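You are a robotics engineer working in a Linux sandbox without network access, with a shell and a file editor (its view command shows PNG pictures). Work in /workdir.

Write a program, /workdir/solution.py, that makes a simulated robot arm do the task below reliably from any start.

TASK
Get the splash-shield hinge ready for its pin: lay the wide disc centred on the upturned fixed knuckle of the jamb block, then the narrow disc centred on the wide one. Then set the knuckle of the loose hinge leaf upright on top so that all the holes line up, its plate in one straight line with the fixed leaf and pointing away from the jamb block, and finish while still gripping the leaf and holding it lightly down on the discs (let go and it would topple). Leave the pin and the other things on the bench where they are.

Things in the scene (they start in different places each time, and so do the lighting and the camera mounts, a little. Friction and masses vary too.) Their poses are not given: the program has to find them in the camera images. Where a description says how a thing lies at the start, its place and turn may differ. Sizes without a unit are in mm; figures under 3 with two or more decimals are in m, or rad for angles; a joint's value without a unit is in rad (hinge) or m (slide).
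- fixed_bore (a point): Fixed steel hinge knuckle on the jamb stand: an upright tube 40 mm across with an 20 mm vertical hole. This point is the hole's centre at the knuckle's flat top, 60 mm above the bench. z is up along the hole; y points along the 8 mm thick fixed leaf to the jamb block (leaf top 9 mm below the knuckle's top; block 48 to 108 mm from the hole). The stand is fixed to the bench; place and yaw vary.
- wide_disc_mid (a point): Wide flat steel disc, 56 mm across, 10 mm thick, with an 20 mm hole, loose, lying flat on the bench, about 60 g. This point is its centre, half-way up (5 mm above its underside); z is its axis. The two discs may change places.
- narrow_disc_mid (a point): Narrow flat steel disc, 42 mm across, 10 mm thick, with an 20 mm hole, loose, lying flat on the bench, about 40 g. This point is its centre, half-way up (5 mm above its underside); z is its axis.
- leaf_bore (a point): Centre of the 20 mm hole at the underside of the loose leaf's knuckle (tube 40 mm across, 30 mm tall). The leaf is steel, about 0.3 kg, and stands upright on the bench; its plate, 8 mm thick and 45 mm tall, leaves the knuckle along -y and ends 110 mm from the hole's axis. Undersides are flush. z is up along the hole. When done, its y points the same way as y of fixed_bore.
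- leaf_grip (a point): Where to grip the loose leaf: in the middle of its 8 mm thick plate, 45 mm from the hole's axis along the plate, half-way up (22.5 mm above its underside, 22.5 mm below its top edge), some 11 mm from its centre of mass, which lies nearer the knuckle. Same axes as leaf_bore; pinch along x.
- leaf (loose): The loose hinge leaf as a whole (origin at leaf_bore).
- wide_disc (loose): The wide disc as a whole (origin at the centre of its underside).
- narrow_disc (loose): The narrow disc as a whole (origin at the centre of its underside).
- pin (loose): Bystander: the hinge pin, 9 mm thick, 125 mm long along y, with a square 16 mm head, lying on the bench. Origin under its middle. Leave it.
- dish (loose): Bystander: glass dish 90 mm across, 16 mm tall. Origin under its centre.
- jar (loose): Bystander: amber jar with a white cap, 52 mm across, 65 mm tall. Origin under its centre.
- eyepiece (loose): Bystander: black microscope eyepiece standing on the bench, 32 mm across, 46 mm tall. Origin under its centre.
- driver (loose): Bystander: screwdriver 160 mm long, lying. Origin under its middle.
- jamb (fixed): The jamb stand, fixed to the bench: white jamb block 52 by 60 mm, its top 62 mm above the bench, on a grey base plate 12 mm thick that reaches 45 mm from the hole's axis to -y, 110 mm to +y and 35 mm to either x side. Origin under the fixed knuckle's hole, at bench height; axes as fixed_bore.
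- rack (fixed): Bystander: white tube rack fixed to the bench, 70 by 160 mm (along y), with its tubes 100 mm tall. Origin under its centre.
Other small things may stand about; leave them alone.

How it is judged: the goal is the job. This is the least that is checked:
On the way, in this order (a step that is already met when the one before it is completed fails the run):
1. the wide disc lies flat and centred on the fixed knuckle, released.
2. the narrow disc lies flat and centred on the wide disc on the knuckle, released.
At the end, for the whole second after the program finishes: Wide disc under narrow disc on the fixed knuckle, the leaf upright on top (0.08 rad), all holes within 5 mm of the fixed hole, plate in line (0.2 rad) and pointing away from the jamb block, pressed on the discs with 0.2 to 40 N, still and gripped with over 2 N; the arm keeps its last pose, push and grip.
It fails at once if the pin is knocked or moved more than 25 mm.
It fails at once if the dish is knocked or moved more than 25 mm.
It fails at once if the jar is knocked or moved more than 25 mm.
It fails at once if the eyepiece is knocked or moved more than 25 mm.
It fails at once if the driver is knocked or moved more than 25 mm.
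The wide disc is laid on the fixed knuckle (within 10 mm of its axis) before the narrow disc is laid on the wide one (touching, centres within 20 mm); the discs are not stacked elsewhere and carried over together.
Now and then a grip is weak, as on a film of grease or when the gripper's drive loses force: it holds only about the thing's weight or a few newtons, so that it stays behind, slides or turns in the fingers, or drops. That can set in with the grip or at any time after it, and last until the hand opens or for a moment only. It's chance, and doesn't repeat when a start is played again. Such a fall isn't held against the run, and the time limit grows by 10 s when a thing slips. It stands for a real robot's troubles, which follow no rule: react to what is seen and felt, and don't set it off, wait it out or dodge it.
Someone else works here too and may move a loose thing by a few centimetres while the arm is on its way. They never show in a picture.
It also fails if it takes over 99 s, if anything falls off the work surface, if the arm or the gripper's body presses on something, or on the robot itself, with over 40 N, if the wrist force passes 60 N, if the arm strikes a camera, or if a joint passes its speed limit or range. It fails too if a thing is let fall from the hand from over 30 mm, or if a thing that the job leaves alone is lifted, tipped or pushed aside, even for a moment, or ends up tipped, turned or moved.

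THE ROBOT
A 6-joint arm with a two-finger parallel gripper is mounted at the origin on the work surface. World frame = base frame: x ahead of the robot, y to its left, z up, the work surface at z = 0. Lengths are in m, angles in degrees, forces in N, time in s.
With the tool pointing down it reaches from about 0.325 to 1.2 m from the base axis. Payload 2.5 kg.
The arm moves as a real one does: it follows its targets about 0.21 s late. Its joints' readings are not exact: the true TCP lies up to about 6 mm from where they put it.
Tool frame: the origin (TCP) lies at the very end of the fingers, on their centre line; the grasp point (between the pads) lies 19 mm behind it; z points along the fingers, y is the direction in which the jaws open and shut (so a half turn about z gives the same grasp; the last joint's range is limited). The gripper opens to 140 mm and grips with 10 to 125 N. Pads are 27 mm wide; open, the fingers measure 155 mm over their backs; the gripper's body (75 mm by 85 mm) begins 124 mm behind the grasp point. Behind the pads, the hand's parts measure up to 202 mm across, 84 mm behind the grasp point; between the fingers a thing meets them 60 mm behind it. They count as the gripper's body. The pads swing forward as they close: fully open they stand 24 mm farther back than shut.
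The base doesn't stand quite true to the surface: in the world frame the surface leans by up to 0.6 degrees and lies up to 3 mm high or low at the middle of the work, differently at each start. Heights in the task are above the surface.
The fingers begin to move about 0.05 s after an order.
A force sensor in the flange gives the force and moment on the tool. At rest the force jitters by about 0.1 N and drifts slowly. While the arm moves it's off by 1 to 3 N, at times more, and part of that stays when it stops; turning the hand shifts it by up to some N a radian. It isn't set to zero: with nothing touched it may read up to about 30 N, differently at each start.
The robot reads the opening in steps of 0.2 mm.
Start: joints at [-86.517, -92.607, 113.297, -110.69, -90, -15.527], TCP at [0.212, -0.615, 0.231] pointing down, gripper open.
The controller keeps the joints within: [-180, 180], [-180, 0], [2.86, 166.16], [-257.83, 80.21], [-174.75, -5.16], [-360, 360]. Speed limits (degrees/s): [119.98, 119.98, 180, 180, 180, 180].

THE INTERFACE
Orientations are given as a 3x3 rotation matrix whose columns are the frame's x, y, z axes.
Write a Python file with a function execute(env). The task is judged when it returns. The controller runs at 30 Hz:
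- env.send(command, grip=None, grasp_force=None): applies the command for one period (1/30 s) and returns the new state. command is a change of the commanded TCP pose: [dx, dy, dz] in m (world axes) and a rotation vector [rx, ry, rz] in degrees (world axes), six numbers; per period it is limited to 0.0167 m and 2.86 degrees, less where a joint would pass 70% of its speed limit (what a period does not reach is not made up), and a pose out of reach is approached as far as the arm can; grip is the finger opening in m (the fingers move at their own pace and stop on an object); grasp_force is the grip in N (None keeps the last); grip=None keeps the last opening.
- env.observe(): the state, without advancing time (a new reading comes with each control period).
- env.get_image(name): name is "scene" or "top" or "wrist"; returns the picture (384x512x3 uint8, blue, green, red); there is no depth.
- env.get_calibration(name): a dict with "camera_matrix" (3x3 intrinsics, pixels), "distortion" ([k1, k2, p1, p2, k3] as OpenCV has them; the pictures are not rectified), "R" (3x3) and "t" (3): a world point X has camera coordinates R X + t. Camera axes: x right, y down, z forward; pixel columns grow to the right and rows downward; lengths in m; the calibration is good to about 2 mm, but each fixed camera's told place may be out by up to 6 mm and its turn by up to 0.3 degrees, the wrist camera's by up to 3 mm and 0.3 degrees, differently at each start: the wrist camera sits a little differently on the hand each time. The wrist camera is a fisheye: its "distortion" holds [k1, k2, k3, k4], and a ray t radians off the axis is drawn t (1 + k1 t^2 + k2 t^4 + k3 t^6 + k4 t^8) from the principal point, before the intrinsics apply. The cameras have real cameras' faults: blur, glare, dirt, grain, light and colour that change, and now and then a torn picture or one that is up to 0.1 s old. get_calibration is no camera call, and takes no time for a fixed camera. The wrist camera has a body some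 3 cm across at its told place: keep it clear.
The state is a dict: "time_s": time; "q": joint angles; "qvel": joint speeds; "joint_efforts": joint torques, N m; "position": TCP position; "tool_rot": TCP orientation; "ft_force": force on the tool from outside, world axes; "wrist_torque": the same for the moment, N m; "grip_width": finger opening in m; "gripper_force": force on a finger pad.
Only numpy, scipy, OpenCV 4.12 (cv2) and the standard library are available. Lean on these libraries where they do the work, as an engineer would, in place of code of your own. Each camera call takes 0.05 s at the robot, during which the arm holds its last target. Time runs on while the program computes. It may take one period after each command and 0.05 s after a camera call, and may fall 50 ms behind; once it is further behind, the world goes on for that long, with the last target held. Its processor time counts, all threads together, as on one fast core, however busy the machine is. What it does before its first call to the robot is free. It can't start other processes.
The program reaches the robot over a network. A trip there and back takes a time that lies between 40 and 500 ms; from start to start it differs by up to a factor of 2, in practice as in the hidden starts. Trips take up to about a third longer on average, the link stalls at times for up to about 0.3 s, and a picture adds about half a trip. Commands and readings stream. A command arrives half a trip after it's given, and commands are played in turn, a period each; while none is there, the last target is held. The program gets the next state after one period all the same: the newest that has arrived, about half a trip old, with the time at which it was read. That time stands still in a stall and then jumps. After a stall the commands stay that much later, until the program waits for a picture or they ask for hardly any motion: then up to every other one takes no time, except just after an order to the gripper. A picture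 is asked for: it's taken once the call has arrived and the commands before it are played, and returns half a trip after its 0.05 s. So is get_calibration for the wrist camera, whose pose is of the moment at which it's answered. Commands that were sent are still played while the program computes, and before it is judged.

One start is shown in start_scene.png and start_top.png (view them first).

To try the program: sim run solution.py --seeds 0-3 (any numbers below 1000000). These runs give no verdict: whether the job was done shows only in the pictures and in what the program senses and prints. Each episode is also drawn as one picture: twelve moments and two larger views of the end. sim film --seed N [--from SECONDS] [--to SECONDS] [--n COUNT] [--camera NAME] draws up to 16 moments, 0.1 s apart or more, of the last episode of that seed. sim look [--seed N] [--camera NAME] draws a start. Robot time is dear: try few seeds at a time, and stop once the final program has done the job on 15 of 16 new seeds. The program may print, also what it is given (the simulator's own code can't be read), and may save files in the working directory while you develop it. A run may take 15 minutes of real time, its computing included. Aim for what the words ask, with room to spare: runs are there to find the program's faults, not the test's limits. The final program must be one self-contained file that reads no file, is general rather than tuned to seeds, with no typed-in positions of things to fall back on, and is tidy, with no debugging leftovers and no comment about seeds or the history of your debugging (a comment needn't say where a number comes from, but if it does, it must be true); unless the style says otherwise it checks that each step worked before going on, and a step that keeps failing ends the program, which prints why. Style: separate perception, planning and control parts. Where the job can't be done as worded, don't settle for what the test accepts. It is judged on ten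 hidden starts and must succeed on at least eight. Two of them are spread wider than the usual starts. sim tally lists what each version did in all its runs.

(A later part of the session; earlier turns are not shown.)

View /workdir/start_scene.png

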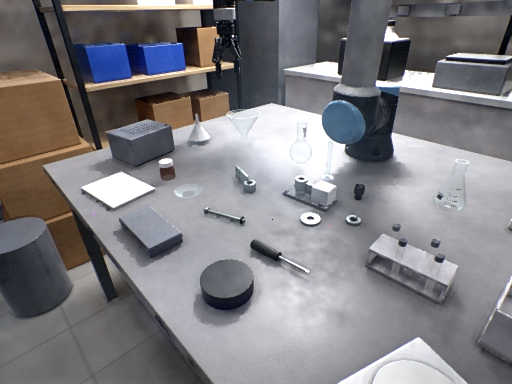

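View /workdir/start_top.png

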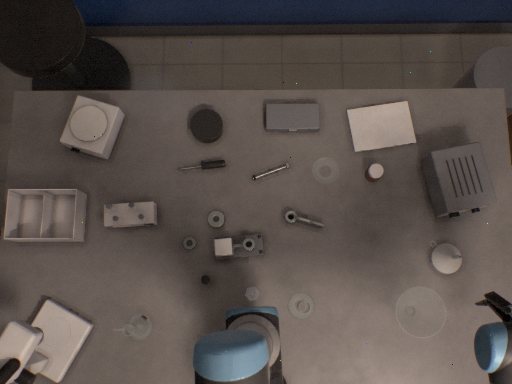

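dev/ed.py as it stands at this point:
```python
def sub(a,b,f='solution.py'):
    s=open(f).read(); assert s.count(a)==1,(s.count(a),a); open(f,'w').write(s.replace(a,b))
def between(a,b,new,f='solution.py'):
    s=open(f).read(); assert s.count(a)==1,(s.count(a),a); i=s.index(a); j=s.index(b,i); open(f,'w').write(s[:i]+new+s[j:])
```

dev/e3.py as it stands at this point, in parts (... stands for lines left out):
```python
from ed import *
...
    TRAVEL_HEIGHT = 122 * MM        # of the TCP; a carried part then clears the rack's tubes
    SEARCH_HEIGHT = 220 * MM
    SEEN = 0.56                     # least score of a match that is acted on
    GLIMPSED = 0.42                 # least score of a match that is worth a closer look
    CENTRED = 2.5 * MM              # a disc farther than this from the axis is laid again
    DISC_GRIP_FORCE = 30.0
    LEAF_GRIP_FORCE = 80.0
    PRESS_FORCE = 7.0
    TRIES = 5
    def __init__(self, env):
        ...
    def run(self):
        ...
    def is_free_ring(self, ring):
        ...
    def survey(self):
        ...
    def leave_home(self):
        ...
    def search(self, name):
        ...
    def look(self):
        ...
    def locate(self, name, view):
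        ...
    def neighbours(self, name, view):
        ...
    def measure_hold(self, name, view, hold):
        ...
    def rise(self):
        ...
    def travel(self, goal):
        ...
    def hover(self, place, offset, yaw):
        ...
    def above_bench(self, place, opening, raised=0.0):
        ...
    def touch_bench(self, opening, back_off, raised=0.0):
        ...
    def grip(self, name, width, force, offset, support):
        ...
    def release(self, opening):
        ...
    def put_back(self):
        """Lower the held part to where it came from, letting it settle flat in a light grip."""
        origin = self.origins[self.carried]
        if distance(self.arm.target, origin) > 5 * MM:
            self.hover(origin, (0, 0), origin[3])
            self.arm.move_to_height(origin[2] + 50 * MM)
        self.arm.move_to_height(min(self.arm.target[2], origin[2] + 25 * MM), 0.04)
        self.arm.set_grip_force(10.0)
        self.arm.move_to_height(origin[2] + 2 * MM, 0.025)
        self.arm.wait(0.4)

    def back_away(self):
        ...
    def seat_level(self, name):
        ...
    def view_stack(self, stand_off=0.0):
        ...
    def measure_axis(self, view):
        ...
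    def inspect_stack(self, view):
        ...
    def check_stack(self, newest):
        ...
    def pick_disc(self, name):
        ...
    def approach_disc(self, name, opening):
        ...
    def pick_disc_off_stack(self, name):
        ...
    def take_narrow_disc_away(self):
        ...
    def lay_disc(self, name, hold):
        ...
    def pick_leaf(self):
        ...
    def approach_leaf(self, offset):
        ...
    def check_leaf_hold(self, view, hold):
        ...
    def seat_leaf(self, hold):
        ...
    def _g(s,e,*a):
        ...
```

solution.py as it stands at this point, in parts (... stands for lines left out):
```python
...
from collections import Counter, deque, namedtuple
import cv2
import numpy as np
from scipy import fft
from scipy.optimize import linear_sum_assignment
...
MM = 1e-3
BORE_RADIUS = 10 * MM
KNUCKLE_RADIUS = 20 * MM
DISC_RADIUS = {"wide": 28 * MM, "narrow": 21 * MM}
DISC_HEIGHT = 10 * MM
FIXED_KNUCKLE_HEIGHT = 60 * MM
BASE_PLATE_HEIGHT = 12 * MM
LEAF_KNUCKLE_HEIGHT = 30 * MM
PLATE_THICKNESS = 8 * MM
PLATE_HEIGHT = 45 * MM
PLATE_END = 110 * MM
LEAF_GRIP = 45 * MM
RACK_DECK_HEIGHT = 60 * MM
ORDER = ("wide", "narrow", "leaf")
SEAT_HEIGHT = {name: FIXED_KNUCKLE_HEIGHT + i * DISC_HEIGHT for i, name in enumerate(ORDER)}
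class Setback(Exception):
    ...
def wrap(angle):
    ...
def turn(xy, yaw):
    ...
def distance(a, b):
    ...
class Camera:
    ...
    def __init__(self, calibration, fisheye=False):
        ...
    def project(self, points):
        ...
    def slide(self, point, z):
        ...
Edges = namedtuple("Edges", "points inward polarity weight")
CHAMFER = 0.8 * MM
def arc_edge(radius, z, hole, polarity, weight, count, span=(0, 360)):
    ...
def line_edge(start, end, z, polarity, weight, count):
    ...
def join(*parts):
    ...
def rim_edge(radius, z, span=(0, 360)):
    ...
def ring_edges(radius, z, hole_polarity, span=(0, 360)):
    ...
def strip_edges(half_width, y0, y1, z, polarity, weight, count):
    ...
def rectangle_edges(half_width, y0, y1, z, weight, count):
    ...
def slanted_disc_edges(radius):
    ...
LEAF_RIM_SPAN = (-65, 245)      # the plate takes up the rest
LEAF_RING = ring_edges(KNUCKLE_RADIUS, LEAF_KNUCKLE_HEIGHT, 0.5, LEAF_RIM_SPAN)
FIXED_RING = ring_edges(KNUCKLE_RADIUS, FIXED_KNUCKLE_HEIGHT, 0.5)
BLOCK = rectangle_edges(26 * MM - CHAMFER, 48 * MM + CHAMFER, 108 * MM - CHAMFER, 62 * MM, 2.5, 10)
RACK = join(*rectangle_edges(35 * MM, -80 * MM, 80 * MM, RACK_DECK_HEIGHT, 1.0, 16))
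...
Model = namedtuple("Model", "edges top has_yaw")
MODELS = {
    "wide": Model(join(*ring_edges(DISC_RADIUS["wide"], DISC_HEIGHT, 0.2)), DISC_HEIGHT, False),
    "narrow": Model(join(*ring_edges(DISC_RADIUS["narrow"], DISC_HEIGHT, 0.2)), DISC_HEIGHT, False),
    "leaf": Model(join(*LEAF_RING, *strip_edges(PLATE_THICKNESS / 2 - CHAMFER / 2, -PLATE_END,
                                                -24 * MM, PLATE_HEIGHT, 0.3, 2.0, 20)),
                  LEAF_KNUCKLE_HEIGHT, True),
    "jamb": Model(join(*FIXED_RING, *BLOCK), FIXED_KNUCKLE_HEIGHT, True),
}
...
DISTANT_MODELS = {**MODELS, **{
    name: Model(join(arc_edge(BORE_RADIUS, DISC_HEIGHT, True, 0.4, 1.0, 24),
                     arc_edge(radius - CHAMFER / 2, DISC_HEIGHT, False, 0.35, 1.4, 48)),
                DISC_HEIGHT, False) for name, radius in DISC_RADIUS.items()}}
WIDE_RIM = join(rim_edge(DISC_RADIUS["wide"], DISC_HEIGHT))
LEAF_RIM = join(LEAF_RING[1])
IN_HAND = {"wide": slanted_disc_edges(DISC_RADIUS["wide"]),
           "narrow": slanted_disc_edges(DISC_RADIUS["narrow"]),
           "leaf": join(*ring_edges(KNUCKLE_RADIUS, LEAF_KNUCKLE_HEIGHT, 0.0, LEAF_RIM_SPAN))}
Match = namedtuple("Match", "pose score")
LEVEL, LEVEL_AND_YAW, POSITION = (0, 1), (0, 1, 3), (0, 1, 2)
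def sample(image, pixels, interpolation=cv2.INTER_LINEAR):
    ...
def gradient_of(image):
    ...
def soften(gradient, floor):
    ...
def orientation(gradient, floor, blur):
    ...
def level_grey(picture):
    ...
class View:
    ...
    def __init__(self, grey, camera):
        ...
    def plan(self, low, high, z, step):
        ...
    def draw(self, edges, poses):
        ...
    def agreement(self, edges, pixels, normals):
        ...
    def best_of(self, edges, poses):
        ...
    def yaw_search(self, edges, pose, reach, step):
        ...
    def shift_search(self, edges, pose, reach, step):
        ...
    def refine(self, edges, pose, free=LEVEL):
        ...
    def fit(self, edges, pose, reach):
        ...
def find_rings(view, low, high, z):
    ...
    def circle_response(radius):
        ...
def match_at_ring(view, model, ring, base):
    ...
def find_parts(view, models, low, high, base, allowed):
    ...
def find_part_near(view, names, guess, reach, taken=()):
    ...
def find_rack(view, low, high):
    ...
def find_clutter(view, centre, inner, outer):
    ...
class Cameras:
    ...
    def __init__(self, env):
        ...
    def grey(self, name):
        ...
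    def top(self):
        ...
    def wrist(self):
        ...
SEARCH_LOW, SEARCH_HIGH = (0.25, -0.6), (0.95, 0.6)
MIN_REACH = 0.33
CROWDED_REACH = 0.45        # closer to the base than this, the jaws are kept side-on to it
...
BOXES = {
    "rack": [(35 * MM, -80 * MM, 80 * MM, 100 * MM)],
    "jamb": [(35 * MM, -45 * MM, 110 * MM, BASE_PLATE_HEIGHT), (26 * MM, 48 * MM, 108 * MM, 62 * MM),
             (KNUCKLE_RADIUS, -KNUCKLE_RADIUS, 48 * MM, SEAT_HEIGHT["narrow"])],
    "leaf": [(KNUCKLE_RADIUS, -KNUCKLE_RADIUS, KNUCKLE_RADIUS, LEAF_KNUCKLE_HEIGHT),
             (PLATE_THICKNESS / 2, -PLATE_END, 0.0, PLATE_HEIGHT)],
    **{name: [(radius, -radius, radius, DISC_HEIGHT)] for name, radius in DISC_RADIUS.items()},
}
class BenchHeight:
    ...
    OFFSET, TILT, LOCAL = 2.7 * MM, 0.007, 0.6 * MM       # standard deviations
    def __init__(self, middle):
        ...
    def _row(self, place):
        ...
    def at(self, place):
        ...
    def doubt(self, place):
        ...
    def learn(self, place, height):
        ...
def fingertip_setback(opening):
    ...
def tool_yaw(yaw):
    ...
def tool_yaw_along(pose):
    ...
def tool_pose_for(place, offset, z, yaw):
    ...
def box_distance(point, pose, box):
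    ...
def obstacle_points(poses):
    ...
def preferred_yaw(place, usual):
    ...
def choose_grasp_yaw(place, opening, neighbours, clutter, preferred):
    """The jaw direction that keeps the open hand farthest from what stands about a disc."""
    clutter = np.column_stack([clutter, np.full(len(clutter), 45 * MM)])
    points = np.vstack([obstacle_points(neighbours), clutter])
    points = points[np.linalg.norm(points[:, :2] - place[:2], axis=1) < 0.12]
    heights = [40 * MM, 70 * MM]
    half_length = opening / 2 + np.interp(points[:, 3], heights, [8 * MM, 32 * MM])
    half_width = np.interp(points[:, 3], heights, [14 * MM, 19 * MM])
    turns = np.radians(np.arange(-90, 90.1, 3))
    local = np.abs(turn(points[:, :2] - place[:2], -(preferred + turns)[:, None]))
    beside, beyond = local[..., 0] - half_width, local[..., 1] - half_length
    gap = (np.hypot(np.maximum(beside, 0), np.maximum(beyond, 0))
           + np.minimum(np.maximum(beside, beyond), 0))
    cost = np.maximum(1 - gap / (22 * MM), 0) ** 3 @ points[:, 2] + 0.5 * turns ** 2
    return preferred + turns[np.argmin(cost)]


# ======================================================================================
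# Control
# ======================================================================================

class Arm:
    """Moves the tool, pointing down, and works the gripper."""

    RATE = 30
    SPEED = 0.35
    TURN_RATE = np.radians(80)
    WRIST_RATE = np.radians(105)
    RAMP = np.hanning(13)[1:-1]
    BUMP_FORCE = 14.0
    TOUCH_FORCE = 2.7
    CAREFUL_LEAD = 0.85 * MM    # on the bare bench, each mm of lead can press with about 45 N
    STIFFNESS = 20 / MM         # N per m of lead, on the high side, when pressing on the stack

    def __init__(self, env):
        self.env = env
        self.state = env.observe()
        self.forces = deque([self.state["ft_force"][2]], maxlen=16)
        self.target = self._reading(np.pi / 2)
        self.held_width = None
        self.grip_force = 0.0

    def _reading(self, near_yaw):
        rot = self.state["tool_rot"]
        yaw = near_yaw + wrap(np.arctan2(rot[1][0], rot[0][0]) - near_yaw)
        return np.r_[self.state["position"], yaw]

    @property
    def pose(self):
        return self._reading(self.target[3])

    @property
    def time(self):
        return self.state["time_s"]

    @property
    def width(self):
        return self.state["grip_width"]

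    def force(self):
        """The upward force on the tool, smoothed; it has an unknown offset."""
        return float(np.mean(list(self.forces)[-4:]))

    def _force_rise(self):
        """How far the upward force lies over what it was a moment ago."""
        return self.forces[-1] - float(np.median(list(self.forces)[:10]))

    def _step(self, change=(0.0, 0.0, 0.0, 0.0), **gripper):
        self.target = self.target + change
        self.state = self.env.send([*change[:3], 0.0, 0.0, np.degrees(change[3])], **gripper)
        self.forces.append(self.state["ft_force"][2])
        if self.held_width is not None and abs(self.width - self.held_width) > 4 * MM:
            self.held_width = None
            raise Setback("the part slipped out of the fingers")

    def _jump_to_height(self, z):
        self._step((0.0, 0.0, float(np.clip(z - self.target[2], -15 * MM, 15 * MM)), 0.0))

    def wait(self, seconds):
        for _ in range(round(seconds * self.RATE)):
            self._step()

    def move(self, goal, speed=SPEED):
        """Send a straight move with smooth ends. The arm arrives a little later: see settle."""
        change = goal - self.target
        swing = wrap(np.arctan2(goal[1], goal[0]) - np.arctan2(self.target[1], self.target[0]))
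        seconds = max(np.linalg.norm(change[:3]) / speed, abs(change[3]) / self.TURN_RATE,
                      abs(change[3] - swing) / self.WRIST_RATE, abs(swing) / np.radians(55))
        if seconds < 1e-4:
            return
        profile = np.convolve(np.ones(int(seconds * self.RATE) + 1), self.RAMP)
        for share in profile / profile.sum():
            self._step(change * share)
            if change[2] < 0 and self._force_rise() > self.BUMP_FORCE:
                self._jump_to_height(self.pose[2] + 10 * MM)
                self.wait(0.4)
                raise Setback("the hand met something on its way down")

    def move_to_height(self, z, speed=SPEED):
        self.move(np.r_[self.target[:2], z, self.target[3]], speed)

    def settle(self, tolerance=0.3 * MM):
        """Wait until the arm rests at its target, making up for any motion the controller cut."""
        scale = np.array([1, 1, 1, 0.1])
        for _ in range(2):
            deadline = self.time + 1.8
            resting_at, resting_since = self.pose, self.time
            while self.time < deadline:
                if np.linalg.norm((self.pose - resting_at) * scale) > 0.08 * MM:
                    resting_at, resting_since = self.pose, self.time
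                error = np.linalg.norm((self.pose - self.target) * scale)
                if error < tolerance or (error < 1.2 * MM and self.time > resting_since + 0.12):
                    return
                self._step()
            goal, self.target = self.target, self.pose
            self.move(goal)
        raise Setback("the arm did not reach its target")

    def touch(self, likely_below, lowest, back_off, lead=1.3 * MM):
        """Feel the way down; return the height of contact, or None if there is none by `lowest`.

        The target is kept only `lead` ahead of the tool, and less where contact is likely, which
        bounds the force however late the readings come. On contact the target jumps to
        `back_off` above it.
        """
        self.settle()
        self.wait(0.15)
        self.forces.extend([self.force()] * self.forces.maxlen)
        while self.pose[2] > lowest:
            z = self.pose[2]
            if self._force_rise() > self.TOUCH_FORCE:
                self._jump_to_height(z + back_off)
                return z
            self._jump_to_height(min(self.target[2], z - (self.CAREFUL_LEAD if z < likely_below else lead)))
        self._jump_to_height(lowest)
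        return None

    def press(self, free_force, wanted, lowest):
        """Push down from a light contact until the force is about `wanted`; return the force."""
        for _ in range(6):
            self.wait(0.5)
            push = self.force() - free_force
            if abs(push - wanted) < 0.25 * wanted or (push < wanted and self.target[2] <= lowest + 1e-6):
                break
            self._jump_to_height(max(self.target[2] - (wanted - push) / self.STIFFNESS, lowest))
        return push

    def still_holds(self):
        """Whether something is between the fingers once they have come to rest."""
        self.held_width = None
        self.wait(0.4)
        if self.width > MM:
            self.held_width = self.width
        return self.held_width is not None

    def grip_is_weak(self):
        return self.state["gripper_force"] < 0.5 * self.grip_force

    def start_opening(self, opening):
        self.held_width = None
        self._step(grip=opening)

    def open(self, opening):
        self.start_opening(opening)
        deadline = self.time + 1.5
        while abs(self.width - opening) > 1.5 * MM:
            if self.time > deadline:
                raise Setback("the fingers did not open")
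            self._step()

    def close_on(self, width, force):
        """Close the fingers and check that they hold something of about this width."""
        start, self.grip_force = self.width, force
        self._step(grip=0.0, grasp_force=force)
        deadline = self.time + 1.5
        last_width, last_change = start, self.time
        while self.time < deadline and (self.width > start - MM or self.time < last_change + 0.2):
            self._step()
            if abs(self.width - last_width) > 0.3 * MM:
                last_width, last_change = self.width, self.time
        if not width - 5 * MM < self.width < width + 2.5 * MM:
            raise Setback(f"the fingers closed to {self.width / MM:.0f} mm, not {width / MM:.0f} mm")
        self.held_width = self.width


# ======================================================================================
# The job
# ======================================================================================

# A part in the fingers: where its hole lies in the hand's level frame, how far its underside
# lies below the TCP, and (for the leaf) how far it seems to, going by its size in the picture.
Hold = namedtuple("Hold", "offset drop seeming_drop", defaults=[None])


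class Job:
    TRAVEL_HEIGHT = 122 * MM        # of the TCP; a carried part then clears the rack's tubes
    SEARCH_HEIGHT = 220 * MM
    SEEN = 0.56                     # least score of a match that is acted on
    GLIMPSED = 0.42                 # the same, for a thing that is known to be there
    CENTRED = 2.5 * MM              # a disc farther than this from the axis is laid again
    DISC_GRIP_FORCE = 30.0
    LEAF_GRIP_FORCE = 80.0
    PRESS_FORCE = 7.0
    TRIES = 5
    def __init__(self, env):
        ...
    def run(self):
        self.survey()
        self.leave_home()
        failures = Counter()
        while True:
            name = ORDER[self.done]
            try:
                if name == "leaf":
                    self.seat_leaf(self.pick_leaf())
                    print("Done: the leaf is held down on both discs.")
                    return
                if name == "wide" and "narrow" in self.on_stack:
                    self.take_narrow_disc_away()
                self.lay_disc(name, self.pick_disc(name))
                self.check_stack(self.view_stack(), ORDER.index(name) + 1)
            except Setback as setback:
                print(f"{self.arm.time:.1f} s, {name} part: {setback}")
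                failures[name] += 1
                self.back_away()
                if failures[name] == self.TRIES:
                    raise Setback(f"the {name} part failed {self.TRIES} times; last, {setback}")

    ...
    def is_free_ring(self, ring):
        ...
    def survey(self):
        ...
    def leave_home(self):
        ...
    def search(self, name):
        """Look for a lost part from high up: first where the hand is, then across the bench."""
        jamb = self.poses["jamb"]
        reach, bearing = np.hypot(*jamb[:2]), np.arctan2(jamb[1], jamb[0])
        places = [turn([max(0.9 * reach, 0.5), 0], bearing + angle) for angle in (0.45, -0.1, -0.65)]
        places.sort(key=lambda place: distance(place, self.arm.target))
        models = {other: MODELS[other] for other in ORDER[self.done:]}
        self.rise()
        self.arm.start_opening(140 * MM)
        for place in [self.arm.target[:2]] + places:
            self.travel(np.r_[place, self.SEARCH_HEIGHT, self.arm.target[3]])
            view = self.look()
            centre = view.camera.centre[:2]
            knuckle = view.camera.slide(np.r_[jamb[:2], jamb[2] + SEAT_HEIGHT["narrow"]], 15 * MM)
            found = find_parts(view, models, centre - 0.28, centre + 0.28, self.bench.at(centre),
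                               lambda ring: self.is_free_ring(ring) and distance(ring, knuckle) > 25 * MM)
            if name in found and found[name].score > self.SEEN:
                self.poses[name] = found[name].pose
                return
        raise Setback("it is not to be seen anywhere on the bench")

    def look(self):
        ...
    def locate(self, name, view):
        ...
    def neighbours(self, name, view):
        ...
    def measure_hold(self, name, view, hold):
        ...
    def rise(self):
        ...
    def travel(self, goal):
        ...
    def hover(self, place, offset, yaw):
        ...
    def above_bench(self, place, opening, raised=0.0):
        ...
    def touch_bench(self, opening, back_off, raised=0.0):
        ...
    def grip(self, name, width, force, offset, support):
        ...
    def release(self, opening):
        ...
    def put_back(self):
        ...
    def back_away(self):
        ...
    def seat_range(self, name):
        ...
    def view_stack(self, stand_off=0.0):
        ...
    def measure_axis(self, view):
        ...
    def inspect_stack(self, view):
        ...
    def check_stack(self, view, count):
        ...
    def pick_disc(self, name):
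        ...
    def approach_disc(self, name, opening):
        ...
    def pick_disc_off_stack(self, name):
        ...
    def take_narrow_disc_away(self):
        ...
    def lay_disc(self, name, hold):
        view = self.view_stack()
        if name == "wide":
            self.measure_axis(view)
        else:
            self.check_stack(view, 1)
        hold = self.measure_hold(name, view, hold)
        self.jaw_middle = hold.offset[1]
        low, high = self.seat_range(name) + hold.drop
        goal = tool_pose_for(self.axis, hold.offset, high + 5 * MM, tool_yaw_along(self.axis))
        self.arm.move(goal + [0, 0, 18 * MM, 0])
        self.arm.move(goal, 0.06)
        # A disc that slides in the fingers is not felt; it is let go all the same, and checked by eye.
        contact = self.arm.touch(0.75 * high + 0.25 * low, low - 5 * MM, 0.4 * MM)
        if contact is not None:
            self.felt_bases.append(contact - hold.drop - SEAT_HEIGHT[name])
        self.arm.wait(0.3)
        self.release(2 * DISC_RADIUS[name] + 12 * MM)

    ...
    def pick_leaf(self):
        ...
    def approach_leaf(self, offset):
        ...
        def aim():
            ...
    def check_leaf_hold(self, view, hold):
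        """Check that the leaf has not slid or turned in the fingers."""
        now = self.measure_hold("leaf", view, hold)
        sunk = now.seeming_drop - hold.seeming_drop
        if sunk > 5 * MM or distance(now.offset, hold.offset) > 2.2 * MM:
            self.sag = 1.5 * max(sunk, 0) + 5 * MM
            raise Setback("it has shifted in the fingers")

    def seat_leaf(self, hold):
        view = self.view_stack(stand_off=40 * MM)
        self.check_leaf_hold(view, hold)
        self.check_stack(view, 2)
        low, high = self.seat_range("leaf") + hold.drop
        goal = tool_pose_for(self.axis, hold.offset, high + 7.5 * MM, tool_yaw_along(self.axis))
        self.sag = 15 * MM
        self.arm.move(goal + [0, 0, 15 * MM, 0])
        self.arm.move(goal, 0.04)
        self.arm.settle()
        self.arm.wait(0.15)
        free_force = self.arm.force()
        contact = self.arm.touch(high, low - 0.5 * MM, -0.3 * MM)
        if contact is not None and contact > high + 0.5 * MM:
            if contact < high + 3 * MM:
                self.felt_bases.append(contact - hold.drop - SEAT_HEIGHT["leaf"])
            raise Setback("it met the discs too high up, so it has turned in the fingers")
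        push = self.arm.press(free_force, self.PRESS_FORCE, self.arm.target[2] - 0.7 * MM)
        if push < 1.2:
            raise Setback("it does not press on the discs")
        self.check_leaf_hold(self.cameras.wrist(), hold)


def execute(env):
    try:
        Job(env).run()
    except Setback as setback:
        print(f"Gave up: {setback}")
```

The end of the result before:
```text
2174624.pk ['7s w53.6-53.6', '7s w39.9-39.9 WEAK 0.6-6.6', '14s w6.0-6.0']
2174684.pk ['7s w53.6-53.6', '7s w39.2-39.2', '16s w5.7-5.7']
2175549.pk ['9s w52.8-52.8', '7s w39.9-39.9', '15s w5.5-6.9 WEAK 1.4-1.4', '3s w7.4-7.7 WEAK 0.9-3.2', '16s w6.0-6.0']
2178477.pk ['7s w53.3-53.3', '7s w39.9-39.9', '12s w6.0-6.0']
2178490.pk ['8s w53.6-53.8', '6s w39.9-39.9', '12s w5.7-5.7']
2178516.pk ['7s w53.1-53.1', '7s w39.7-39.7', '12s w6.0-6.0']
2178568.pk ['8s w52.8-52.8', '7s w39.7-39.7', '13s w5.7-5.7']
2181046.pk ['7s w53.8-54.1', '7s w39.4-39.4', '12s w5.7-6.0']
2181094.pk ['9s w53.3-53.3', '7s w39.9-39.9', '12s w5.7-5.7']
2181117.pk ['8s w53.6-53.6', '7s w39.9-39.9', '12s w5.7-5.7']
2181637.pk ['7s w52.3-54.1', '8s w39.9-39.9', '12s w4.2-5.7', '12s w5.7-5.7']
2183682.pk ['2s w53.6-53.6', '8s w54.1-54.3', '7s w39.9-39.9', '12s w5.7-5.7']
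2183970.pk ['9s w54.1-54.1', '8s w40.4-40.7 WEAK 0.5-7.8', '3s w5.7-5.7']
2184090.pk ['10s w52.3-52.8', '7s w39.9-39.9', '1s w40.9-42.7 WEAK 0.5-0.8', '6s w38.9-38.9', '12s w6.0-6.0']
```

```bash
cd /workdir; cat > dev/e6.py <<'E'
from ed import *
between("    def seat_leaf","def execute",'''    def seat_leaf(self, hold):
        view = self.view_stack(stand_off=40 * MM)
        self.check_leaf_hold(view, hold)
        self.check_stack(view, 2)
        self.hover(self.axis, hold.offset, tool_yaw_along(self.axis))
        self.arm.settle()
        self.arm.wait(0.15)
        free_force = self.arm.force()
        # The whole way down is felt: the height of contact shows a slip too small to be seen.
        low, high = self.seat_range("leaf") + hold.drop
        contact = self.arm.touch(high + 2.5 * MM, low - 0.5 * MM, -0.3 * MM, lead=3 * MM)
        if contact is not None and contact > high + 0.5 * MM:
            self.sag = contact - low
            if contact < high + 3 * MM:       # the discs may have been felt too low: allow for it next time
                self.felt_bases.append(contact - hold.drop - SEAT_HEIGHT["leaf"])
            raise Setback("it met the discs too high up, so it has turned in the fingers")
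        push = self.arm.press(free_force, self.PRESS_FORCE, self.arm.target[2] - 0.7 * MM)
        if push < 1.2:
            raise Setback("it does not press on the discs")
        self.check_leaf_hold(self.cameras.wrist(), hold)
        self.report(push, hold)

    def report(self, push, hold):
        tool = self.arm.pose
        holes = {**self.poses, "leaf": tool[:2] + turn(hold.offset, tool[3])}
        offsets = ", ".join(f"{name} {distance(holes[name], self.axis) / MM:.1f}" for name in ORDER)
        print(f"Done at {self.arm.time:.0f} s. Holes off the axis, as measured (mm): {offsets}. "
              f"Pressing with {push:.1f} N, gripping with {self.arm.pad_force:.0f} N.")


''')
sub('''                    print("Done: the leaf is held down on both discs.")\n''','')
sub('''    def force(self):''','''    @property
    def pad_force(self):
        return self.state["gripper_force"]

    def force(self):''')
sub('''return self.state["gripper_force"] < 0.5''','''return self.pad_force < 0.5''')
sub("        if contact is not None:\n            self.felt","        if contact is not None and not self.arm.grip_is_weak():\n            self.felt")
sub("found[name].score > self.SEEN:\n                self.poses[name] = found","found[name].score > self.SURE:\n                self.poses[name] = found")
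sub("    SEEN = 0.56                     # least score of a match that is acted on\n","    SURE = 0.65                     # least score of a match found anywhere in a wide view\n    SEEN = 0.56                     # the same, where the thing is expected\n")
sub("the same, for a thing that is known to be there","the same, where it is known to be")
sub("self.set_grip","self.set_grip") if 0 else None
E
python3 dev/e6.py; grep -n "set_grip_force" solution.py; awk 'length>112{print FILENAME": "FNR" "length}' solution.py; python3 -m pyflakes solution.py; sed -n '/^# Control/,$p' solution.py
```

```text
solution.py: 943 115
solution.py: 966 117
solution.py: 1027 116
solution.py: 1097 114
# Control
# ======================================================================================

class Arm:
    """Moves the tool, pointing down, and works the gripper."""

    RATE = 30
    SPEED = 0.35
    TURN_RATE = np.radians(80)
    WRIST_RATE = np.radians(105)
    RAMP = np.hanning(13)[1:-1]
    BUMP_FORCE = 14.0
    TOUCH_FORCE = 2.7
    CAREFUL_LEAD = 0.85 * MM    # on the bare bench, each mm of lead can press with about 45 N
    STIFFNESS = 20 / MM         # N per m of lead, on the high side, when pressing on the stack

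    def __init__(self, env):
        self.env = env
        self.state = env.observe()
        self.forces = deque([self.state["ft_force"][2]], maxlen=16)
        self.target = self._reading(np.pi / 2)
        self.held_width = None
        self.grip_force = 0.0

    def _reading(self, near_yaw):
        rot = self.state["tool_rot"]
        yaw = near_yaw + wrap(np.arctan2(rot[1][0], rot[0][0]) - near_yaw)
        return np.r_[self.state["position"], yaw]

    @property
    def pose(self):
        return self._reading(self.target[3])

    @property
    def time(self):
        return self.state["time_s"]

    @property
    def width(self):
        return self.state["grip_width"]

    @property
    def pad_force(self):
        return self.state["gripper_force"]

    def force(self):
        """The upward force on the tool, smoothed; it has an unknown offset."""
        return float(np.mean(list(self.forces)[-4:]))

    def _force_rise(self):
        """How far the upward force lies over what it was a moment ago."""
        return self.forces[-1] - float(np.median(list(self.forces)[:10]))

    def _step(self, change=(0.0, 0.0, 0.0, 0.0), **gripper):
        self.target = self.target + change
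        self.state = self.env.send([*change[:3], 0.0, 0.0, np.degrees(change[3])], **gripper)
        self.forces.append(self.state["ft_force"][2])
        if self.held_width is not None and abs(self.width - self.held_width) > 4 * MM:
            self.held_width = None
            raise Setback("the part slipped out of the fingers")

    def _jump_to_height(self, z):
        self._step((0.0, 0.0, float(np.clip(z - self.target[2], -15 * MM, 15 * MM)), 0.0))

    def wait(self, seconds):
        for _ in range(round(seconds * self.RATE)):
            self._step()

    def move(self, goal, speed=SPEED):
        """Send a straight move with smooth ends. The arm arrives a little later: see settle."""
        change = goal - self.target
        swing = wrap(np.arctan2(goal[1], goal[0]) - np.arctan2(self.target[1], self.target[0]))
        seconds = max(np.linalg.norm(change[:3]) / speed, abs(change[3]) / self.TURN_RATE,
                      abs(change[3] - swing) / self.WRIST_RATE, abs(swing) / np.radians(55))
        if seconds < 1e-4:
            return
        profile = np.convolve(np.ones(int(seconds * self.RATE) + 1), self.RAMP)
        for share in profile / profile.sum():
            self._step(change * share)
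            if change[2] < 0 and self._force_rise() > self.BUMP_FORCE:
                self._jump_to_height(self.pose[2] + 10 * MM)
                self.wait(0.4)
                raise Setback("the hand met something on its way down")

    def move_to_height(self, z, speed=SPEED):
        self.move(np.r_[self.target[:2], z, self.target[3]], speed)

    def settle(self, tolerance=0.3 * MM):
        """Wait until the arm rests at its target, making up for any motion the controller cut."""
        scale = np.array([1, 1, 1, 0.1])
        for _ in range(2):
            deadline = self.time + 1.8
            resting_at, resting_since = self.pose, self.time
            while self.time < deadline:
                if np.linalg.norm((self.pose - resting_at) * scale) > 0.08 * MM:
                    resting_at, resting_since = self.pose, self.time
                error = np.linalg.norm((self.pose - self.target) * scale)
                if error < tolerance or (error < 1.2 * MM and self.time > resting_since + 0.12):
                    return
                self._step()
            goal, self.target = self.target, self.pose
            self.move(goal)
        raise Setback("the arm did not reach its target")

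    def touch(self, likely_below, lowest, back_off, lead=1.3 * MM):
        """Feel the way down; return the height of contact, or None if there is none by `lowest`.

        The target is kept only `lead` ahead of the tool, and less where contact is likely, which
        bounds the force however late the readings come. On contact the target jumps to
        `back_off` above it.
        """
        self.settle()
        self.wait(0.15)
        self.forces.extend([self.force()] * self.forces.maxlen)
        while self.pose[2] > lowest:
            z = self.pose[2]
            if self._force_rise() > self.TOUCH_FORCE:
                self._jump_to_height(z + back_off)
                return z
            self._jump_to_height(min(self.target[2], z - (self.CAREFUL_LEAD if z < likely_below else lead)))
        self._jump_to_height(lowest)
        return None

    def press(self, free_force, wanted, lowest):
        """Push down from a light contact until the force is about `wanted`; return the force."""
        for _ in range(6):
            self.wait(0.5)
            push = self.force() - free_force
            if abs(push - wanted) < 0.25 * wanted or (push < wanted and self.target[2] <= lowest + 1e-6):
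                break
            self._jump_to_height(max(self.target[2] - (wanted - push) / self.STIFFNESS, lowest))
        return push

    def still_holds(self):
        """Whether something is between the fingers once they have come to rest."""
        self.held_width = None
        self.wait(0.4)
        if self.width > MM:
            self.held_width = self.width
        return self.held_width is not None

    def grip_is_weak(self):
        return self.pad_force < 0.5 * self.grip_force

    def start_opening(self, opening):
        self.held_width = None
        self._step(grip=opening)

    def open(self, opening):
        self.start_opening(opening)
        deadline = self.time + 1.5
        while abs(self.width - opening) > 1.5 * MM:
            if self.time > deadline:
                raise Setback("the fingers did not open")
            self._step()

    def close_on(self, width, force):
        """Close the fingers and check that they hold something of about this width."""
        start, self.grip_force = self.width, force
        self._step(grip=0.0, grasp_force=force)
        deadline = self.time + 1.5
        last_width, last_change = start, self.time
        while self.time < deadline and (self.width > start - MM or self.time < last_change + 0.2):
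            self._step()
            if abs(self.width - last_width) > 0.3 * MM:
                last_width, last_change = self.width, self.time
        if not width - 5 * MM < self.width < width + 2.5 * MM:
            raise Setback(f"the fingers closed to {self.width / MM:.0f} mm, not {width / MM:.0f} mm")
        self.held_width = self.width


# ======================================================================================
# The job
# ======================================================================================

# A part in the fingers: where its hole lies in the hand's level frame, how far its underside
# lies below the TCP, and (for the leaf) how far it seems to, going by its size in the picture.
Hold = namedtuple("Hold", "offset drop seeming_drop", defaults=[None])


class Job:
    TRAVEL_HEIGHT = 122 * MM        # of the TCP; a carried part then clears the rack's tubes
    SEARCH_HEIGHT = 220 * MM
    SURE = 0.65                     # least score of a match found anywhere in a wide view
    SEEN = 0.56                     # the same, where the thing is expected
    GLIMPSED = 0.42                 # the same, where it is known to be
    CENTRED = 2.5 * MM              # a disc farther than this from the axis is laid again
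    DISC_GRIP_FORCE = 30.0
    LEAF_GRIP_FORCE = 80.0
    PRESS_FORCE = 7.0
    TRIES = 5

    def __init__(self, env):
        self.cameras = Cameras(env)
        self.arm = Arm(env)
        self.camera_offset = self.cameras.mount_offset[:2] * [1, -1]
        self.bench = BenchHeight(np.add(SEARCH_LOW, SEARCH_HIGH) / 2)
        self.poses = {}             # where the things were last seen
        self.origins = {}           # the tool's pose when it took each part off the bench
        self.carried = None         # the part that was gripped last, until the fingers open
        self.sag = 0.0              # how far it may have sunk in the fingers
        self.on_stack = set()       # discs last seen lying on the knuckle
        self.done = 0               # how many of them lie centred
        self.axis = None            # the jamb's pose as the wrist camera saw it
        self.felt_bases = []        # the height of its base, going by each contact with the stack
        self.jaw_middle = 0.0       # where the camera sees the jaws meet, across the hand

    def run(self):
        self.survey()
        self.leave_home()
        failures = Counter()
        while True:
            name = ORDER[self.done]
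            try:
                if name == "leaf":
                    self.seat_leaf(self.pick_leaf())
                    return
                if name == "wide" and "narrow" in self.on_stack:
                    self.take_narrow_disc_away()
                self.lay_disc(name, self.pick_disc(name))
                self.check_stack(self.view_stack(), ORDER.index(name) + 1)
            except Setback as setback:
                print(f"{self.arm.time:.1f} s, {name} part: {setback}")
                failures[name] += 1
                self.back_away()
                if failures[name] == self.TRIES:
                    raise Setback(f"the {name} part failed {self.TRIES} times; last, {setback}")

    # ---- finding things ----

    def is_free_ring(self, ring):
        """Whether a ring is within reach and off the rack, whose tubes look much the same."""
        if "rack" in self.poses and box_distance(ring, self.poses["rack"], BOXES["rack"][0]) < 8 * MM:
            return False
        return np.hypot(*ring[:2]) > MIN_REACH

    def survey(self):
        """Find the things roughly, from above."""
        for _ in range(3):
            view = self.cameras.top()
            rack = find_rack(view, SEARCH_LOW, SEARCH_HIGH)
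            if rack.score > self.SEEN:
                self.poses["rack"] = rack.pose
            found = find_parts(view, DISTANT_MODELS, SEARCH_LOW, SEARCH_HIGH, 0.0, self.is_free_ring)
            self.poses.update({name: match.pose for name, match in found.items() if match.score > self.SEEN})
            if "jamb" in self.poses:
                return
        raise Setback("the jamb stand is not to be seen")

    def leave_home(self):
        """Swing about the base, at the starting height, to the near side of the work."""
        home = self.arm.target
        bearing = min(np.arctan2(pose[1], pose[0]) for pose in self.poses.values())
        yaw = (home[3] + tool_yaw_along(self.poses["jamb"])) / 2
        self.arm.move(np.r_[turn([np.hypot(*home[:2]), 0], bearing), home[2], yaw])

    def search(self, name):
        """Look for a lost part from high up: first where the hand is, then across the bench."""
        jamb = self.poses["jamb"]
        reach, bearing = np.hypot(*jamb[:2]), np.arctan2(jamb[1], jamb[0])
        places = [turn([max(0.9 * reach, 0.5), 0], bearing + angle) for angle in (0.45, -0.1, -0.65)]
        places.sort(key=lambda place: distance(place, self.arm.target))
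        models = {other: MODELS[other] for other in ORDER[self.done:]}
        self.rise()
        self.arm.start_opening(140 * MM)
        for place in [self.arm.target[:2]] + places:
            self.travel(np.r_[place, self.SEARCH_HEIGHT, self.arm.target[3]])
            view = self.look()
            centre = view.camera.centre[:2]
            knuckle = view.camera.slide(np.r_[jamb[:2], jamb[2] + SEAT_HEIGHT["narrow"]], 15 * MM)
            found = find_parts(view, models, centre - 0.28, centre + 0.28, self.bench.at(centre),
                               lambda ring: self.is_free_ring(ring) and distance(ring, knuckle) > 25 * MM)
            if name in found and found[name].score > self.SURE:
                self.poses[name] = found[name].pose
                return
        raise Setback("it is not to be seen anywhere on the bench")

    def look(self):
        self.arm.settle()
        return self.cameras.wrist()

    def locate(self, name, view):
        """Measure a part on the bench; it may have been moved, or taken for the other disc."""
        guess = self.poses.pop(name)
        guess[2] = self.bench.at(guess)
        lookalikes = ["wide", "narrow"] if name == "wide" else [name]
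        taken = [np.r_[pose[:2], pose[2] + MODELS[other].top]
                 for other, pose in self.poses.items() if other in MODELS]
        seen, match = find_part_near(view, lookalikes, guess, 75 * MM, taken)
        if match.score < self.SEEN:
            raise Setback("it is not where it was last seen")
        if seen != name and seen in self.poses:
            self.poses[name] = self.poses[seen]
        self.poses[seen] = match.pose
        if seen != name:
            raise Setback("the other disc lies there")
        return match.pose.copy()

    def neighbours(self, name, view):
        """The known things about a part, measured again in the view."""
        near = {}
        for other, pose in self.poses.items():
            if other != name and other not in self.on_stack and distance(pose, self.poses[name]) < 0.22:
                edges = RACK if other == "rack" else MODELS[other].edges
                guess = np.r_[pose[:2], self.bench.at(pose), pose[3]]
                match = view.shift_search(edges, guess, 20 * MM, 1.5 * MM)
                near[other] = match.pose if match.score > self.GLIMPSED else pose
        return near

    def measure_hold(self, name, view, hold):
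        """Where a held part lies in the hand, by the same camera that measures its seat."""
        tool = self.arm.pose
        guess = np.r_[tool[:2] + turn(hold.offset, tool[3]), tool[2] - hold.drop,
                      tool[3] - (np.pi / 2 if name == "leaf" else 0)]
        match = view.fit(IN_HAND[name], guess, 9 * MM)
        if match.score < self.GLIMPSED:
            self.sag = 50 * MM if name == "leaf" else DISC_RADIUS[name]
            raise Setback("it does not lie level in the fingers")
        offset = turn(match.pose[:2] - tool[:2], -tool[3])
        if name != "leaf":
            return Hold(offset, hold.drop)
        for _ in range(3):
            match = view.refine(LEAF_RIM, match.pose, POSITION)
        return Hold(offset, hold.drop, tool[2] - match.pose[2])

    # ---- moving about ----

    def rise(self):
        clear = self.bench.at(self.arm.target) + self.TRAVEL_HEIGHT
        if self.arm.target[2] < clear - 5 * MM:
            self.arm.move_to_height(clear, 0.25)

    def travel(self, goal):
        """Go up to the travelling height, then across to a pose at that height or above."""
        self.rise()
        self.arm.move(goal)

    def hover(self, place, offset, yaw):
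        self.travel(tool_pose_for(place, offset, self.bench.at(place) + self.TRAVEL_HEIGHT, yaw))

    def above_bench(self, place, opening, raised=0.0):
        """The TCP height from which the bench is felt for."""
        margin = 3.3 * self.bench.doubt(place) + MM
        return self.bench.at(place) - fingertip_setback(opening) + raised + margin

    def touch_bench(self, opening, back_off, raised=0.0):
        """Feel for the bench, or a support up to `raised` above it; return the height felt."""
        place = self.arm.target
        expected = self.bench.at(place) - fingertip_setback(opening)
        doubt = self.bench.doubt(place)
        contact = self.arm.touch(expected + raised + 1.5 * doubt, expected - 4 * doubt - 10 * MM, back_off)
        if contact is None:
            raise Setback("the fingers did not meet the bench")
        height = contact + fingertip_setback(opening)
        if not raised:
            self.bench.learn(place, height)
        return height

    def grip(self, name, width, force, offset, support):
        """Close on a part that stands at height `support`; grip anew if the grip feels weak."""
        self.arm.close_on(width, force)
        if self.arm.grip_is_weak():
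            self.arm.open(width + 14 * MM)
            self.arm.close_on(width, force)
        self.carried, self.sag = name, 0.0
        if name in self.on_stack:
            self.on_stack.remove(name)
        else:
            self.origins[name] = self.arm.target.copy()
        return Hold(np.array(offset), self.arm.target[2] - support)

    def release(self, opening):
        """Open the fingers; a part that was being carried should now be below them."""
        if self.carried:
            tool = self.arm.pose
            place = tool[:2] + turn([LEAF_GRIP if self.carried == "leaf" else 0, 0], tool[3])
            self.poses[self.carried] = np.r_[place, self.bench.at(place), tool[3] - np.pi / 2]
            self.carried = None
        self.arm.open(opening)

    def put_back(self):
        """Lower the held part to where it came from, until it touches the bench."""
        origin = self.origins[self.carried]
        if distance(self.arm.target, origin) > 5 * MM:
            self.hover(origin, (0, 0), origin[3])
        self.arm.move_to_height(min(self.arm.target[2], origin[2] + self.sag + 8 * MM), 0.12)
        self.arm.touch(-np.inf, origin[2] + 1.5 * MM, 0.5 * MM, lead=1.8 * MM)
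        self.arm.wait(0.2)

    def back_away(self):
        """After a setback: hold nothing, and see whether a dropped part has upset the stack."""
        if self.carried and self.arm.still_holds():
            try:
                self.put_back()
            except Setback as setback:
                print(f"While putting it back: {setback}")
        by_stack = self.carried and self.axis is not None and distance(self.arm.target, self.axis) < 0.13
        self.release(np.clip(self.arm.width + 8 * MM, 26 * MM, 140 * MM))
        self.arm.wait(0.3)
        if by_stack:
            self.inspect_stack(self.view_stack())

    # ---- the stack ----

    def seat_range(self, name):
        """The lowest and highest that the face may be on which a part is laid."""
        if self.felt_bases:
            return SEAT_HEIGHT[name] + np.array([min(self.felt_bases) - 1.5 * MM, max(self.felt_bases) + 1.5 * MM])
        jamb = self.poses["jamb"]
        return SEAT_HEIGHT[name] + self.bench.at(jamb) + 3.3 * self.bench.doubt(jamb) * np.array([-1, 1])

    def view_stack(self, stand_off=0.0):
        """Look straight down the fixed hole, or from `stand_off` farther from the block."""
        jamb = self.poses["jamb"]
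        self.hover(jamb, self.camera_offset + [stand_off, 0], tool_yaw_along(jamb))
        return self.look()

    def measure_axis(self, view):
        guess = self.poses["jamb"].copy()
        guess[2] = self.bench.at(guess)
        _, jamb = find_part_near(view, ["jamb"], guess, 35 * MM)
        if jamb.score < self.SEEN:
            raise Setback("the fixed knuckle is not to be seen")
        self.axis = self.poses["jamb"] = view.fit(join(*FIXED_RING), jamb.pose, 2 * MM).pose

    def inspect_stack(self, view):
        """See which discs lie on the knuckle and whether they are centred."""
        seats = {name: np.r_[self.axis[:2], self.seat_range(name).mean(), 0.0] for name in DISC_RADIUS}
        wide, narrow = (view.fit(MODELS[name].edges, seats[name], 15 * MM) for name in ORDER[:2])
        seen = {"wide": wide} if wide.score > self.SEEN else {}
        if "wide" in self.on_stack and "narrow" in self.origins and narrow.score > max(self.SEEN, wide.score - 0.15):
            # Only the wide disc's rim shows under the narrow one, faintly: enough to tell if it moved.
            rim = view.refine(WIDE_RIM, self.poses["wide"])
            if rim.score > 0.3 and distance(rim.pose, self.poses["wide"]) < self.CENTRED:
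                seen["wide"] = Match(self.poses["wide"], rim.score)
            if seen:
                seen["narrow"] = narrow
        for name in self.on_stack - set(seen):
            del self.poses[name]
        self.on_stack = set(seen)
        self.poses.update({name: match.pose for name, match in seen.items()})
        accepted, self.done = self.done, 0
        for name, match in seen.items():
            if distance(match.pose, self.axis) > self.CENTRED + (MM if self.done < accepted else 0):
                break
            self.done += 1

    def check_stack(self, view, count):
        """Check that the first `count` discs lie centred on the knuckle."""
        self.inspect_stack(view)
        if self.done < count:
            name = ORDER[self.done]
            if name not in self.on_stack:
                raise Setback(f"the {name} disc is not on the stack")
            offset = distance(self.poses[name], self.axis)
            raise Setback(f"the {name} disc lies {offset / MM:.1f} mm off centre")

    # ---- the discs ----

    def pick_disc(self, name):
        if name in self.on_stack:
            return self.pick_disc_off_stack(name)
        if name not in self.poses:
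            self.search(name)
        width = 2 * DISC_RADIUS[name]
        opening = width + 18 * MM
        offset = (0, self.jaw_middle)
        self.rise()
        self.arm.start_opening(opening)
        place, raised = self.approach_disc(name, opening)
        self.arm.move(tool_pose_for(place, offset, self.above_bench(place, opening, raised), place[3]), 0.06)
        swing = fingertip_setback(opening) - fingertip_setback(width)
        support = self.touch_bench(opening, swing + 2 * MM, raised)
        self.arm.settle(0.7 * MM)
        return self.grip(name, width, self.DISC_GRIP_FORCE, offset, support)

    def approach_disc(self, name, opening):
        """Bring the open fingers just above a disc, turned clear of its neighbours.

        Returns the disc's pose, with the tool's yaw, and how high a step it may lie on.
        """
        for _ in range(4):
            preferred = preferred_yaw(self.poses[name], tool_yaw_along(self.poses["jamb"]))
            self.hover(self.poses[name], self.camera_offset, preferred)
            view = self.look()
            planned = self.locate(name, view)
            if distance(planned, view.camera.centre) > 30 * MM:
                continue
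            neighbours = self.neighbours(name, view)
            clutter = find_clutter(view, planned[:3], DISC_RADIUS[name] + 9 * MM, 80 * MM)
            yaw = choose_grasp_yaw(planned, opening, neighbours, clutter, preferred)
            on_plate = box_distance(planned, neighbours.get("jamb", self.poses["jamb"]), BOXES["jamb"][0]) < 15 * MM
            raised = BASE_PLATE_HEIGHT if on_plate else 0.0
            self.hover(planned, (0, self.jaw_middle), yaw)
            self.arm.move_to_height(self.above_bench(planned, opening, raised) + 13 * MM, 0.2)
            view = self.look()
            place = self.locate(name, view)
            if distance(place, planned) < 9 * MM:
                return view.fit(IN_HAND[name], np.r_[place[:3], yaw], 3 * MM).pose, raised
        raise Setback("it keeps moving")

    def pick_disc_off_stack(self, name):
        """Grip the top disc of the stack, whose height is known."""
        width = 2 * DISC_RADIUS[name]
        place, offset = self.poses[name], (0, self.jaw_middle)
        self.rise()
        self.arm.start_opening(width + 14 * MM)
        self.hover(place, offset, tool_yaw_along(self.axis))
        self.arm.move_to_height(place[2] - fingertip_setback(width) + 2.5 * MM, 0.1)
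        self.arm.settle()
        return self.grip(name, width, self.DISC_GRIP_FORCE, offset, place[2])

    def take_narrow_disc_away(self):
        self.pick_disc_off_stack("narrow")
        self.put_back()
        self.release(2 * DISC_RADIUS["narrow"] + 12 * MM)
        self.inspect_stack(self.view_stack())

    def lay_disc(self, name, hold):
        view = self.view_stack()
        if name == "wide":
            self.measure_axis(view)
        else:
            self.check_stack(view, 1)
        hold = self.measure_hold(name, view, hold)
        self.jaw_middle = hold.offset[1]
        low, high = self.seat_range(name) + hold.drop
        goal = tool_pose_for(self.axis, hold.offset, high + 5 * MM, tool_yaw_along(self.axis))
        self.arm.move(goal + [0, 0, 18 * MM, 0])
        self.arm.move(goal, 0.06)
        # A disc that slides in the fingers is not felt; it is let go all the same, and checked by eye.
        contact = self.arm.touch(0.75 * high + 0.25 * low, low - 5 * MM, 0.4 * MM)
        if contact is not None and not self.arm.grip_is_weak():
            self.felt_bases.append(contact - hold.drop - SEAT_HEIGHT[name])
        self.arm.wait(0.3)
        self.release(2 * DISC_RADIUS[name] + 12 * MM)

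    # ---- the leaf ----

    def pick_leaf(self):
        if "leaf" not in self.poses:
            self.search("leaf")
        opening = PLATE_THICKNESS + 18 * MM
        offset = (LEAF_GRIP, self.jaw_middle)
        self.arm.start_opening(opening)
        goal = self.approach_leaf(offset)
        self.arm.move(np.r_[goal[:2], self.above_bench(goal, opening), goal[3]], 0.08)
        support = self.touch_bench(opening, 4.5 * MM)
        self.arm.settle(0.7 * MM)
        hold = self.grip("leaf", PLATE_THICKNESS, self.LEAF_GRIP_FORCE, offset, support)
        hold = self.measure_hold("leaf", self.cameras.wrist(), hold)
        self.arm.move_to_height(self.arm.target[2] + 20 * MM, 0.1)
        self.check_leaf_hold(self.look(), hold)
        if self.arm.grip_is_weak():
            raise Setback("the grip has gone weak")
        return hold

    def approach_leaf(self, offset):
        """Bring the open fingers just above the plate or about it; return the pose that suits it."""
        def aim():
            leaf = self.poses["leaf"]
            goal = tool_pose_for(leaf, offset, self.bench.at(leaf) + PLATE_HEIGHT + 14 * MM, tool_yaw_along(leaf))
            return goal, distance(goal, self.arm.target) + 0.05 * abs(goal[3] - self.arm.target[3])

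        for _ in range(5):
            goal, error = aim()
            if error > 30 * MM:
                self.hover(goal, (0, 0), goal[3])
            self.locate("leaf", self.look())
            goal, error = aim()
            if error < 5 * MM and self.arm.target[2] < goal[2] + 2 * MM:
                return goal
            if error < 30 * MM:
                self.arm.move_to_height(max(self.arm.target[2], goal[2]), 0.2)
                self.arm.move(goal, 0.2)
        raise Setback("it keeps moving")

    def check_leaf_hold(self, view, hold):
        """Check that the leaf has not slid or turned in the fingers."""
        now = self.measure_hold("leaf", view, hold)
        sunk = now.seeming_drop - hold.seeming_drop
        if sunk > 5 * MM or distance(now.offset, hold.offset) > 2.2 * MM:
            self.sag = 1.5 * max(sunk, 0) + 5 * MM
            raise Setback("it has shifted in the fingers")

    def seat_leaf(self, hold):
        view = self.view_stack(stand_off=40 * MM)
        self.check_leaf_hold(view, hold)
        self.check_stack(view, 2)
        self.hover(self.axis, hold.offset, tool_yaw_along(self.axis))
        self.arm.settle()
        self.arm.wait(0.15)
        free_force = self.arm.force()
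        # The whole way down is felt: the height of contact shows a slip too small to be seen.
        low, high = self.seat_range("leaf") + hold.drop
        contact = self.arm.touch(high + 2.5 * MM, low - 0.5 * MM, -0.3 * MM, lead=3 * MM)
        if contact is not None and contact > high + 0.5 * MM:
            self.sag = contact - low
            if contact < high + 3 * MM:       # the discs may have been felt too low: allow for it next time
                self.felt_bases.append(contact - hold.drop - SEAT_HEIGHT["leaf"])
            raise Setback("it met the discs too high up, so it has turned in the fingers")
        push = self.arm.press(free_force, self.PRESS_FORCE, self.arm.target[2] - 0.7 * MM)
        if push < 1.2:
            raise Setback("it does not press on the discs")
        self.check_leaf_hold(self.cameras.wrist(), hold)
        self.report(push, hold)

    def report(self, push, hold):
        tool = self.arm.pose
        holes = {**self.poses, "leaf": tool[:2] + turn(hold.offset, tool[3])}
        offsets = ", ".join(f"{name} {distance(holes[name], self.axis) / MM:.1f}" for name in ORDER)
        print(f"Done at {self.arm.time:.0f} s. Holes off the axis, as measured (mm): {offsets}. "
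              f"Pressing with {push:.1f} N, gripping with {self.arm.pad_force:.0f} N.")


def execute(env):
    try:
        Job(env).run()
    except Setback as setback:
        print(f"Gave up: {setback}")
```

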